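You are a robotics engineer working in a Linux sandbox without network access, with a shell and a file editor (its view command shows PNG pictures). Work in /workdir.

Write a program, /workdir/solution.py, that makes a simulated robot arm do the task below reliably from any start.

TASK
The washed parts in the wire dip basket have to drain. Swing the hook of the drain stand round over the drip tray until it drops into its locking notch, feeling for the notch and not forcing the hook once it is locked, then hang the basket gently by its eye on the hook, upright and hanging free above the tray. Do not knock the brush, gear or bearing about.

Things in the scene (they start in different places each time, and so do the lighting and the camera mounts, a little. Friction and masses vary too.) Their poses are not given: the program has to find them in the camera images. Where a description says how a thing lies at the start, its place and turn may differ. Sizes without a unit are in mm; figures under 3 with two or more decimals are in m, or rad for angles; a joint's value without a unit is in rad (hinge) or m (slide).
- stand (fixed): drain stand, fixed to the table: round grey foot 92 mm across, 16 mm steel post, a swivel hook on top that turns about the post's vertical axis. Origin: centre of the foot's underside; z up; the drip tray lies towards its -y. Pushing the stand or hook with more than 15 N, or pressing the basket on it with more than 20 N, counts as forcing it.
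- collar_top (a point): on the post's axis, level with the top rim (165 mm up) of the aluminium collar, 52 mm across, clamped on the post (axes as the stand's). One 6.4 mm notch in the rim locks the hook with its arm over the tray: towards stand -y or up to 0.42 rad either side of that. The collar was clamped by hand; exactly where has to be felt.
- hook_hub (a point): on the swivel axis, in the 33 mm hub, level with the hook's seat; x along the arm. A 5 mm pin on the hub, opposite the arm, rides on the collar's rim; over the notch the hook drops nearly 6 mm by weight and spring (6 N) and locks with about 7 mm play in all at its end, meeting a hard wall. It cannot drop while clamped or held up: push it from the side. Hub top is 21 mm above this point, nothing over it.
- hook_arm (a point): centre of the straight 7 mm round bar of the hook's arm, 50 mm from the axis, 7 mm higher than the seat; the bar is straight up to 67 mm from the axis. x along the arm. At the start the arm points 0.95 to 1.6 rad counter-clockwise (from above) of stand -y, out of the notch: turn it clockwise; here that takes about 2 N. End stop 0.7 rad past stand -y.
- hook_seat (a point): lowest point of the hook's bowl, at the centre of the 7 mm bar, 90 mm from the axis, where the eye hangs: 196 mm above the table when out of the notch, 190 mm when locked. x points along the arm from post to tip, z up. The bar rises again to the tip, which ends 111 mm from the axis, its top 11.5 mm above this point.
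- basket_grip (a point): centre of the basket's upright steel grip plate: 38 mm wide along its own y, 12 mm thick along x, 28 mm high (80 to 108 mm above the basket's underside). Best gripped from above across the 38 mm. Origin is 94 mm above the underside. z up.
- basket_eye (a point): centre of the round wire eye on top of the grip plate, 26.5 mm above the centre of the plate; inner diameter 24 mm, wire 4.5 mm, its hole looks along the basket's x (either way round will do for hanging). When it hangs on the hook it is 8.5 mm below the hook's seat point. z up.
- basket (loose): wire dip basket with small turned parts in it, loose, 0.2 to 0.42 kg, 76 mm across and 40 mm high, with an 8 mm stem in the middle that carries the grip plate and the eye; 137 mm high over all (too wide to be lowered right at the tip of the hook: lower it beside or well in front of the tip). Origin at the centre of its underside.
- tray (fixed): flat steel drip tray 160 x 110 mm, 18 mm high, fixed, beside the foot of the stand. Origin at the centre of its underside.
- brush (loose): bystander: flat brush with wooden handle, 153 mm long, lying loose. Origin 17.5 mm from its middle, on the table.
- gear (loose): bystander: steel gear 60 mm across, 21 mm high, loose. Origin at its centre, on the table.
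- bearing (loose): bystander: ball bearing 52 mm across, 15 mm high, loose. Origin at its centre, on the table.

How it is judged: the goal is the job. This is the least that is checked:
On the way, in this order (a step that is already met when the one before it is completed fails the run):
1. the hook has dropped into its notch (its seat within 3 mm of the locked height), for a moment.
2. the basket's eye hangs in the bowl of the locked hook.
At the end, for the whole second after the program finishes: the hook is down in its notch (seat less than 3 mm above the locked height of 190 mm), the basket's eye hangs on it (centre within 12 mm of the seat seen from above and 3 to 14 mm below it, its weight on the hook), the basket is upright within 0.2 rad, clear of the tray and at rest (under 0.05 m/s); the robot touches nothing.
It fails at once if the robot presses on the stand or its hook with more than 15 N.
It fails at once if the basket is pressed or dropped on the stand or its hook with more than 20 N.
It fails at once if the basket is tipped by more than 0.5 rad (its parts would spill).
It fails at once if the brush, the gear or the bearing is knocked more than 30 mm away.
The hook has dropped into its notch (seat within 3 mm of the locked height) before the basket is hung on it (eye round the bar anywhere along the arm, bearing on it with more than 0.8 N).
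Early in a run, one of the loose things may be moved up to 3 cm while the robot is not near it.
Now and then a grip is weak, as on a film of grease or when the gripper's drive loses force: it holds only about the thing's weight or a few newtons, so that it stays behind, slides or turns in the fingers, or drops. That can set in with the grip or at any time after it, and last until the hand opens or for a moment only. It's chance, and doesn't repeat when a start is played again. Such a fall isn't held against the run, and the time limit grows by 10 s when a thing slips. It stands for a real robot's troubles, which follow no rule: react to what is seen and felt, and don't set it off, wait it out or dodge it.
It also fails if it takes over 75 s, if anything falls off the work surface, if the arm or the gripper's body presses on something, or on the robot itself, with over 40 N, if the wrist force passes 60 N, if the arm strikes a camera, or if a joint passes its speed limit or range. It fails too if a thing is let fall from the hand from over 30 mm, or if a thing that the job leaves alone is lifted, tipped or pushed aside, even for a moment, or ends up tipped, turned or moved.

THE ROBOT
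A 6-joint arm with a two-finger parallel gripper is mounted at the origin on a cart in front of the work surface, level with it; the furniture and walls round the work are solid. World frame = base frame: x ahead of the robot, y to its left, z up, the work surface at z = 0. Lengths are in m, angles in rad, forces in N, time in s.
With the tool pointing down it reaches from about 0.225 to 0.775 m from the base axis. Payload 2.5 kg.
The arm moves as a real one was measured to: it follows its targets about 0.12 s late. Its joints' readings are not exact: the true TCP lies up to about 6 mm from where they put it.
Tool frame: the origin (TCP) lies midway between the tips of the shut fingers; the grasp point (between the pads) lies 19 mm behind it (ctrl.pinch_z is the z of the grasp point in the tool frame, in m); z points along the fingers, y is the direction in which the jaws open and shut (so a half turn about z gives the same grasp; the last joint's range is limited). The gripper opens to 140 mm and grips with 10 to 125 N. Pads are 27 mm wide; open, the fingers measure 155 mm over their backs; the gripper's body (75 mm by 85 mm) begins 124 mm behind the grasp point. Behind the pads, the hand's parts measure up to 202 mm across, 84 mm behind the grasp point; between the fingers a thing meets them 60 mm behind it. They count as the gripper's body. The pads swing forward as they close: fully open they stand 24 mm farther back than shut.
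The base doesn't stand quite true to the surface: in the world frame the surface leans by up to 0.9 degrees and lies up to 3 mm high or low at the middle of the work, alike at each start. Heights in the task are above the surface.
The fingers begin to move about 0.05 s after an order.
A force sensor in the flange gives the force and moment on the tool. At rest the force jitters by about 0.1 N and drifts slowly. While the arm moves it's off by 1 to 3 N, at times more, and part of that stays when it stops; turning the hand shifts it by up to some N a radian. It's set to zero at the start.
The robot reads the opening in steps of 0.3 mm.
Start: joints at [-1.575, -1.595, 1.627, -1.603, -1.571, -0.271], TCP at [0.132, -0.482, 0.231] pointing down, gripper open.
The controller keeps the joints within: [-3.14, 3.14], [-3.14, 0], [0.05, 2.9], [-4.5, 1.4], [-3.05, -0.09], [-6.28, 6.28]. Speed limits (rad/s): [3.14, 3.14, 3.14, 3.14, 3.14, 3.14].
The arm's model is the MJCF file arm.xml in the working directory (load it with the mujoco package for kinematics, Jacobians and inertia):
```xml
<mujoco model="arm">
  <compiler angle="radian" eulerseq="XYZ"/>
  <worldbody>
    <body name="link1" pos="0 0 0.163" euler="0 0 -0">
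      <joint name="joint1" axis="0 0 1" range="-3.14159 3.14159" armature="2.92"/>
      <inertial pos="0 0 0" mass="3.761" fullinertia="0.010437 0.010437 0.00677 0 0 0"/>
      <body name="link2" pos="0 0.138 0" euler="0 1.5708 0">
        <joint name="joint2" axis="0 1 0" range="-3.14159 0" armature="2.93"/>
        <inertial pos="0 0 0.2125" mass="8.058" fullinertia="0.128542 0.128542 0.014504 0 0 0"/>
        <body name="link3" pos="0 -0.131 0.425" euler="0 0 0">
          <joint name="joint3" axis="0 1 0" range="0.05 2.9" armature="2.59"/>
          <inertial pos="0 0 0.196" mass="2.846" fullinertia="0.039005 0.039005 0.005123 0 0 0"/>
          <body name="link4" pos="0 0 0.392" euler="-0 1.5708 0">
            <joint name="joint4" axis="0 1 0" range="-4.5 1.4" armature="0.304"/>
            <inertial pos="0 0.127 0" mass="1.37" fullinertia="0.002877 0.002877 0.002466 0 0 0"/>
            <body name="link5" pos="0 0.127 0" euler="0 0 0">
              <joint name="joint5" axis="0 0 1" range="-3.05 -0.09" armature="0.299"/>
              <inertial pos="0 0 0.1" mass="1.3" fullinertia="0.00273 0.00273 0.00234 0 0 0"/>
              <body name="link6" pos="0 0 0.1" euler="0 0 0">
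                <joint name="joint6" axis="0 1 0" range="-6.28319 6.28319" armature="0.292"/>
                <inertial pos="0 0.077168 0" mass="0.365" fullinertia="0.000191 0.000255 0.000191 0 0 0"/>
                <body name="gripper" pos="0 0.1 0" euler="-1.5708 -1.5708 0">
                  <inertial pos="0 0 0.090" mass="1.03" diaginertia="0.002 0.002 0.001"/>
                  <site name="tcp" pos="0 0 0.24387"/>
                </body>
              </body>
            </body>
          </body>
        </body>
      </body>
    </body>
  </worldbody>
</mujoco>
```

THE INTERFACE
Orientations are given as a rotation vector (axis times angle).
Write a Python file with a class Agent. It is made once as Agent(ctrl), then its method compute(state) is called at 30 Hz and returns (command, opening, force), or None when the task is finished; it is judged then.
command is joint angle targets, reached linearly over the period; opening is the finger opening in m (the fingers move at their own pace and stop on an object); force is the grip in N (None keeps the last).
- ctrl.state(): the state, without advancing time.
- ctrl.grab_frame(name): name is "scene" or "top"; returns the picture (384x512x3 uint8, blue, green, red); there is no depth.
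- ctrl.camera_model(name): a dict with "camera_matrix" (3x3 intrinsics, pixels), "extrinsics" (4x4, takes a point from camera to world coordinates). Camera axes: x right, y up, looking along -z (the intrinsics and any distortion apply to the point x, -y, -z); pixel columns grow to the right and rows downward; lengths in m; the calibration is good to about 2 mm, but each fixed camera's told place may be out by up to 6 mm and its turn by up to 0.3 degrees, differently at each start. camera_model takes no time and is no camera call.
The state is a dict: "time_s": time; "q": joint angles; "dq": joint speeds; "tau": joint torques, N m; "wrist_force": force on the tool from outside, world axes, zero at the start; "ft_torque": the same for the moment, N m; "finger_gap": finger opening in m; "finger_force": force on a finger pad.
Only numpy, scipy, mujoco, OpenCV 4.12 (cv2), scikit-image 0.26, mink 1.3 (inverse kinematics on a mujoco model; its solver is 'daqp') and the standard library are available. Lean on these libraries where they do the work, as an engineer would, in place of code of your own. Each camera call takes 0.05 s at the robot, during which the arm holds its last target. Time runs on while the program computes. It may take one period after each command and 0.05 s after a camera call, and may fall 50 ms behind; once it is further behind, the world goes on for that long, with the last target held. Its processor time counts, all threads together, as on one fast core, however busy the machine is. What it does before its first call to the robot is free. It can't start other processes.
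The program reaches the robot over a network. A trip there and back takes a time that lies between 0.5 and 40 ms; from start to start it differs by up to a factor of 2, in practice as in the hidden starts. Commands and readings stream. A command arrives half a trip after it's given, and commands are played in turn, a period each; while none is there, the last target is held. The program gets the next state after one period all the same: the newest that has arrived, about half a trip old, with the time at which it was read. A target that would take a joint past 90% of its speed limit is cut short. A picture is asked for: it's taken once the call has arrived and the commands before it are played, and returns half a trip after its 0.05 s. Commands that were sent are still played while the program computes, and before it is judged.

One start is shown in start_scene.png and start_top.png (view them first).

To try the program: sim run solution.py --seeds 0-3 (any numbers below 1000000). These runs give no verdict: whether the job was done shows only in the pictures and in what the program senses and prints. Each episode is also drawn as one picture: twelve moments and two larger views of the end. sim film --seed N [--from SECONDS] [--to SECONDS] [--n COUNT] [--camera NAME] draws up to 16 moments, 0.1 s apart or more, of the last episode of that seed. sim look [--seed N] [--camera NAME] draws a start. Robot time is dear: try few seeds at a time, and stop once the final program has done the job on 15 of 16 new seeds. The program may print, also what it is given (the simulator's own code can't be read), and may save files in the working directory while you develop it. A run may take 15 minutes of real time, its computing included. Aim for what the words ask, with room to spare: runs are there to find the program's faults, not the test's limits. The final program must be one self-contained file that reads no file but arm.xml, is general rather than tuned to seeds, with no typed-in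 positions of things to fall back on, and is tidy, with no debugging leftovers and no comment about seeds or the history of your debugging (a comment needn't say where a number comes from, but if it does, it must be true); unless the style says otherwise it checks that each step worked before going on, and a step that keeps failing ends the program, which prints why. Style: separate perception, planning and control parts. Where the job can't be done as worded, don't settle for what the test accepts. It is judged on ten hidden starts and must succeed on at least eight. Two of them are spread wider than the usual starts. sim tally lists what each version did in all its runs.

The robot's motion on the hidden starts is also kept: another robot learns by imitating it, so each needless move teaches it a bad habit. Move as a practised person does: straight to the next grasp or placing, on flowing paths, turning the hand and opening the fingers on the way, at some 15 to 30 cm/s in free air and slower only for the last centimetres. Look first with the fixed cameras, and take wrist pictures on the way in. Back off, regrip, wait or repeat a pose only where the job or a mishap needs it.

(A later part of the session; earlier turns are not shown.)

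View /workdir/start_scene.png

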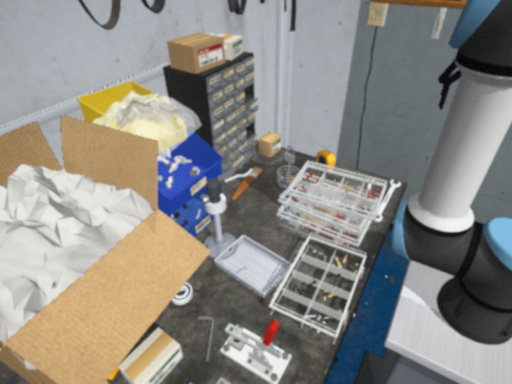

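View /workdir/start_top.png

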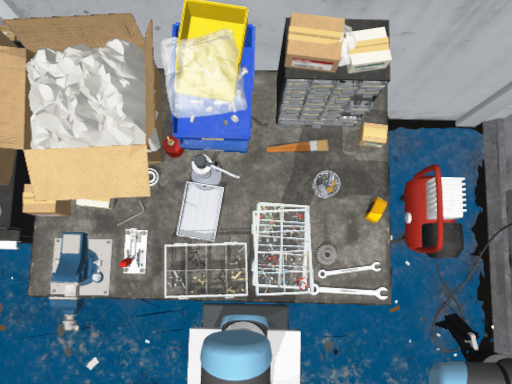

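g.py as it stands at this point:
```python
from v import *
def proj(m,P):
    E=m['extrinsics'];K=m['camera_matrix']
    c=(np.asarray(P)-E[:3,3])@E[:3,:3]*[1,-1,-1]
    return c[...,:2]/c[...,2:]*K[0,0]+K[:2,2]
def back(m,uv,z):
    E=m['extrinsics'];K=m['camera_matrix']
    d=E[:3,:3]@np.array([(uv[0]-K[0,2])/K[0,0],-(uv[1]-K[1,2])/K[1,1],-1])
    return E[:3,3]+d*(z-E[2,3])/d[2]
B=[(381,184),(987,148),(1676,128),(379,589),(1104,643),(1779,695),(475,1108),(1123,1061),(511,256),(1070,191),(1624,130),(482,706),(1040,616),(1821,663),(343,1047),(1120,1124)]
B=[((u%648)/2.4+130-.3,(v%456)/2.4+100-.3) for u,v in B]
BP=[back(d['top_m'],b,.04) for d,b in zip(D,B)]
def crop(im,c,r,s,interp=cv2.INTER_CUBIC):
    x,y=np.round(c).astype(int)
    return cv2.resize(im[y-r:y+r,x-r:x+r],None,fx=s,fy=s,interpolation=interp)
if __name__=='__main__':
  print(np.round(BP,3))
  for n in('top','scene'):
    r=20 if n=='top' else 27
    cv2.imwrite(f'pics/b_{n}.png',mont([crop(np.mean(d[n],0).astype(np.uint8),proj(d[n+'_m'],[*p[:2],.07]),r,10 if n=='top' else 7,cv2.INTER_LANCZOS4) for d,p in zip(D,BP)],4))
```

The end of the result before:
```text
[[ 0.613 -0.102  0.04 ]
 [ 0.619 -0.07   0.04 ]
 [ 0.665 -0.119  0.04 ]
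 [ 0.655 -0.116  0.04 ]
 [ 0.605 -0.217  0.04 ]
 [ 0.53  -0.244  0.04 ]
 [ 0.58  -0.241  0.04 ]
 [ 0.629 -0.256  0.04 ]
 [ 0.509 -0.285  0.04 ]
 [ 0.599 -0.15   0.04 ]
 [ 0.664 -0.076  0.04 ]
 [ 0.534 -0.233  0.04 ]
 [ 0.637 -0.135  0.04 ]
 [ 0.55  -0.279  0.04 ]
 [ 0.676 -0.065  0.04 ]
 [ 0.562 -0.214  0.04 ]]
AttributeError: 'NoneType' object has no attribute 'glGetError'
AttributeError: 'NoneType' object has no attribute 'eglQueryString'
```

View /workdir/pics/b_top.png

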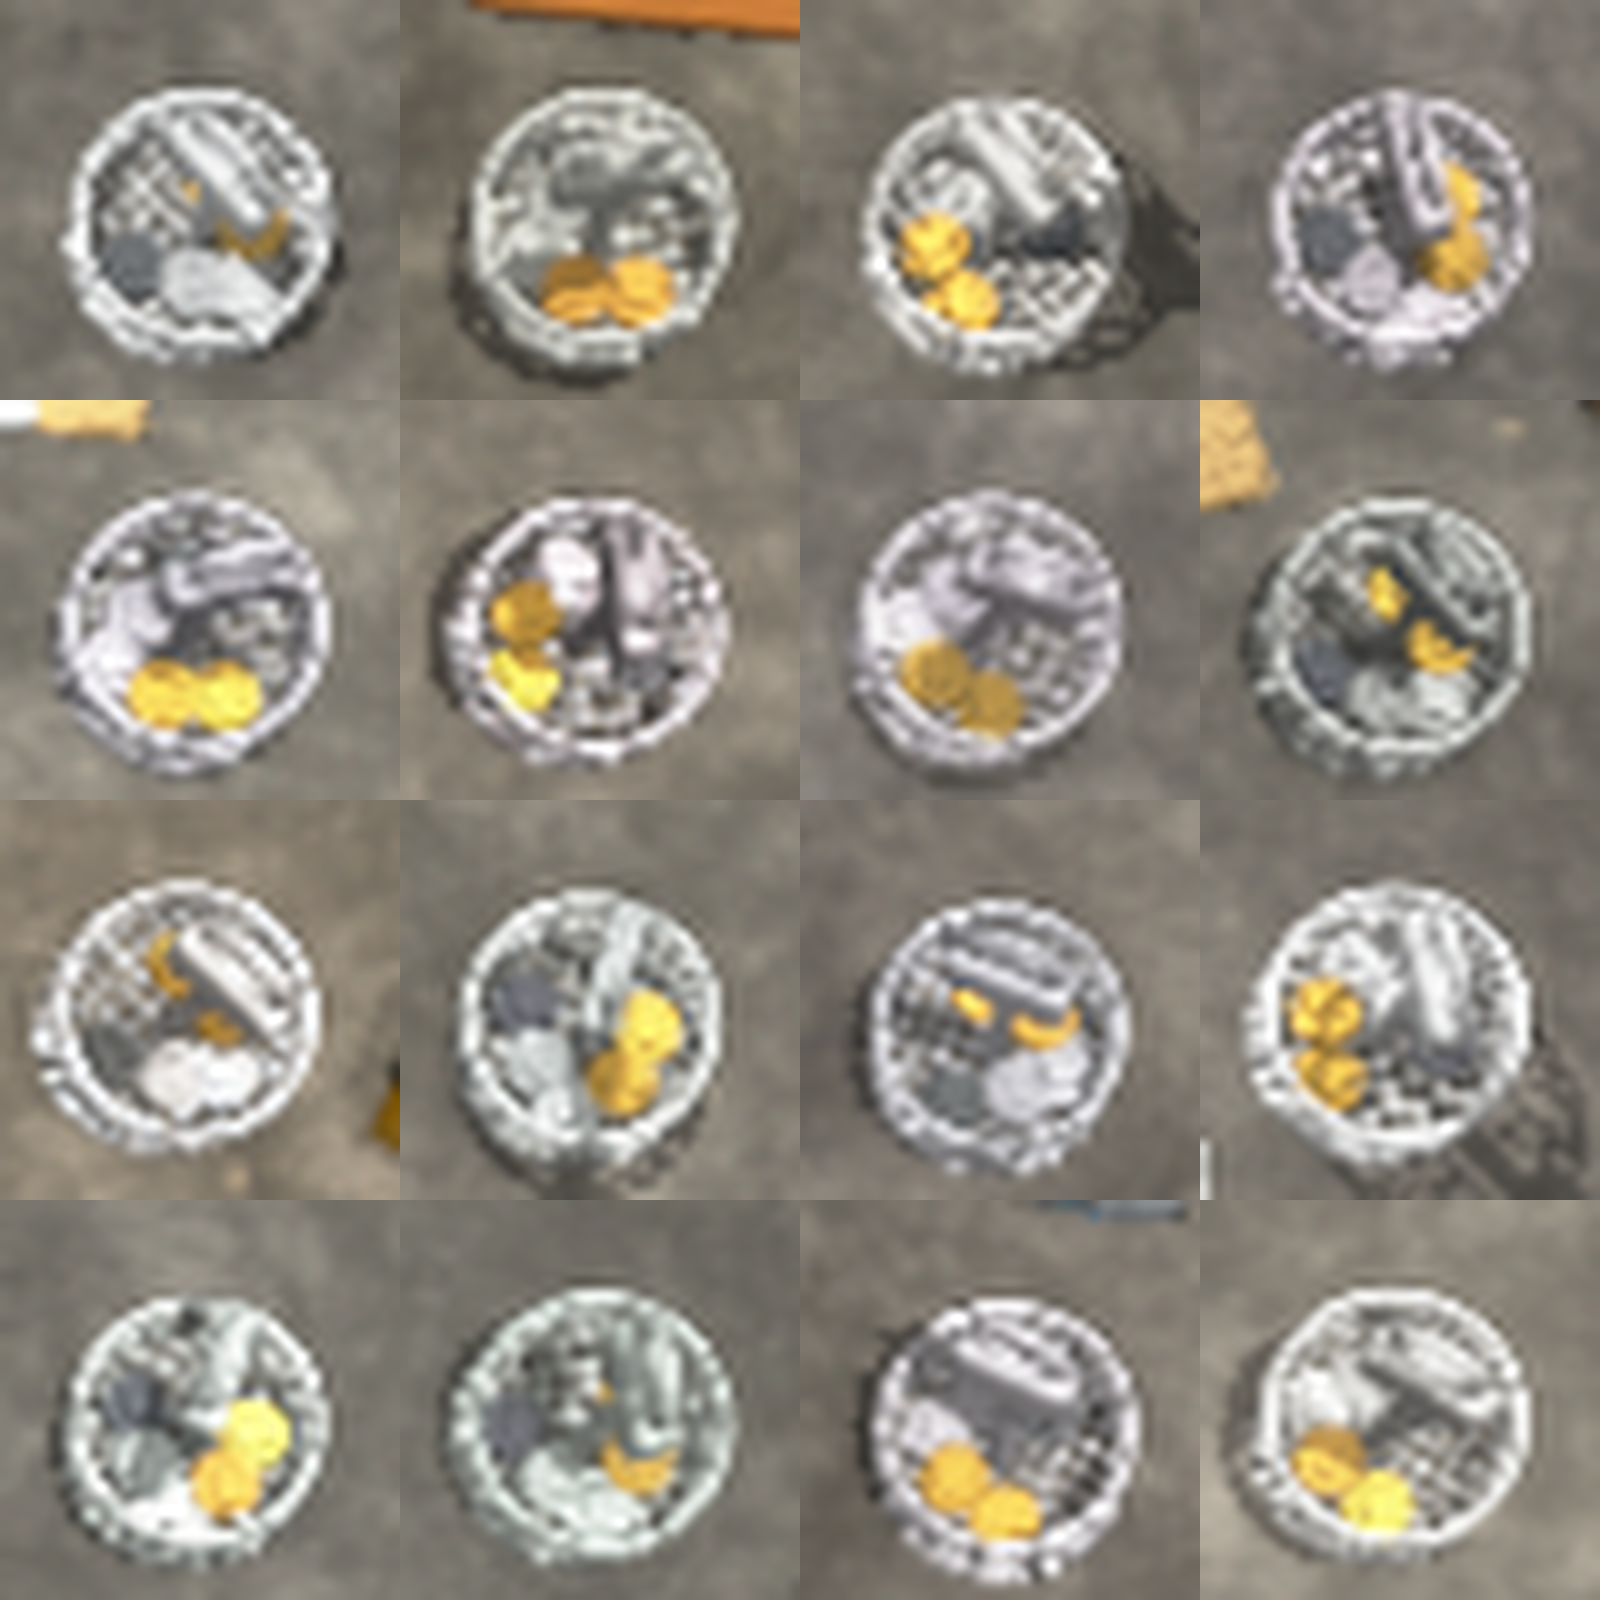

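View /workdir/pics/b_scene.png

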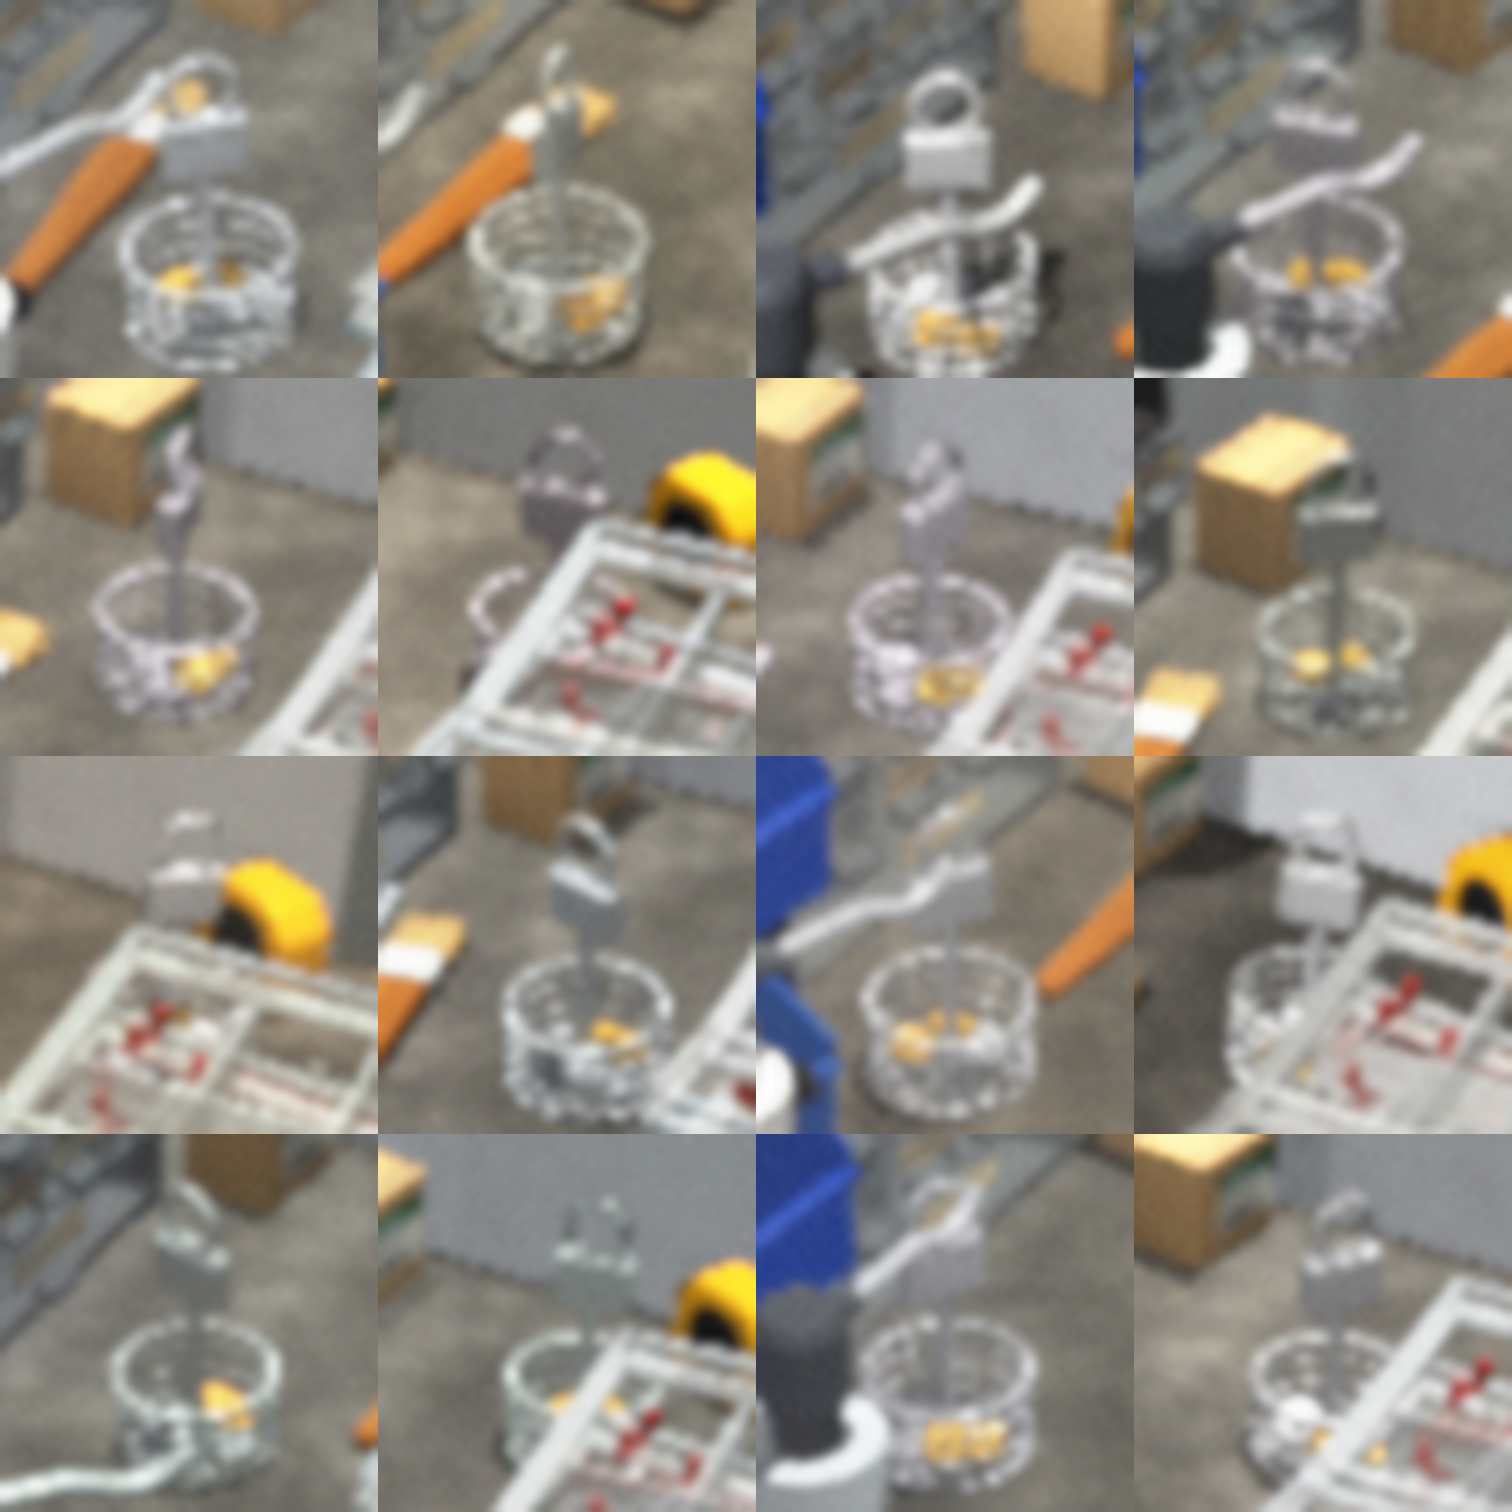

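```bash
cd /workdir; cat > h.py <<'E'
from g import *
H=[(194,166),(766,146),(1471,167),(188,628),(797,628),(1429,617),(170,1063),(753,1062),(111,179),(826,151),(1424,153),(164,647),(767,625),(1429,596),(169,1081),(783,1070)]
H=[((u%648)/2.4+130-.3,(v%456)/2.4+100-.3) for u,v in H]
HP=[back(d['top_m'],b,.217) for d,b in zip(D,H)]
def ortho(d,n,z,x=(0.2,0.9),y=(-0.45,0.45),res=.001):
    X,Y=np.meshgrid(np.arange(x[1],x[0],-res),np.arange(y[1],y[0],-res),indexing='ij')
    uv=proj(d[n+'_m'],np.stack([X,Y,X*0+z],-1)).astype(np.float32)
    return cv2.remap(np.mean(d[n],0).astype(np.float32),uv,None,cv2.INTER_CUBIC)
if __name__=='__main__':
  print(np.round(HP,3))
  ims=[]
  for i in (0,1,11,12):
    d=D[i];p=HP[i]
    for n in('top','scene'):
      ims.append(crop(np.mean(d[n],0).astype(np.uint8),proj(d[n+'_m'],[p[0]-.04,p[1]-.02,.12]),55,6,cv2.INTER_LANCZOS4))
  cv2.imwrite('pics/st.png',mont(ims[:6],3))
  O=[ortho(d,'top',0) for d in D]
  G=[o.mean(2) for o in O]
  for nm,(r0,r1,c0,c1) in dict(wrench=(550,680,640,880),clamp=(440,600,100,220),tex=(400,520,740,860)).items():
    s=[]
    for g in G:
      R=cv2.matchTemplate(g[r0-20:r1+20,c0-20:c1+20],G[0][r0:r1,c0:c1],cv2.TM_CCOEFF_NORMED); s.append(np.array(np.unravel_index(R.argmax(),R.shape))-20)
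    s=np.array(s);print(nm,(s-s.mean(0)).round().T,s.std(0))
  cv2.imwrite('pics/o.png',np.hstack([np.median(O,0),np.median([ortho(d,'scene',0) for d in D],0)]))
E
python3 h.py
```

View /workdir/pics/st.png

View /workdir/pics/o.png

```text
[[0.594 0.112 0.217]
 [0.586 0.174 0.217]
 [0.582 0.12  0.217]
 [0.572 0.106 0.217]
 [0.594 0.136 0.217]
 [0.594 0.164 0.217]
 [0.587 0.119 0.217]
 [0.591 0.171 0.217]
 [0.577 0.179 0.217]
 [0.602 0.134 0.217]
 [0.599 0.152 0.217]
 [0.563 0.133 0.217]
 [0.576 0.179 0.217]
 [0.602 0.17  0.217]
 [0.593 0.13  0.217]
 [0.59  0.168 0.217]]
wrench [[-2.  4. -4. -0.  6.  2. -2. -4.  2. -6.  0.  8.  0. -4.  0.  0.]
 [ 1. -7. -1.  7. -2.  0.  4.  2.  4. -2. -3.  2. -4. -1. -4. -2.]] [3.64005494 3.46184561]
clamp [[-4.  4. -5.  1.  5. -0. -0. -0. -0. -8. -0.  8. -1. -4.  3.  2.]
 [ 1. -5. -1.  7.  1.  2.  4.  1.  3. -1. -1.  3. -3. -2. -5. -3.]] [3.88054039 3.21069988]
tex [[-2.  5. -5. -1.  8.  2. -2. -4.  3. -7.  1.  7.  1. -4.  1. -0.]
 [ 2. -7. -0.  8. -1.  1.  5.  2.  5. -0. -2.  2. -3. -0. -4. -2.]] [4.09601559 3.60338383]
[ WARN:0@4.654] global loadsave.cpp:1063 imwrite_ Unsupported depth image for selected encoder is fallbacked to CV_8U.
```

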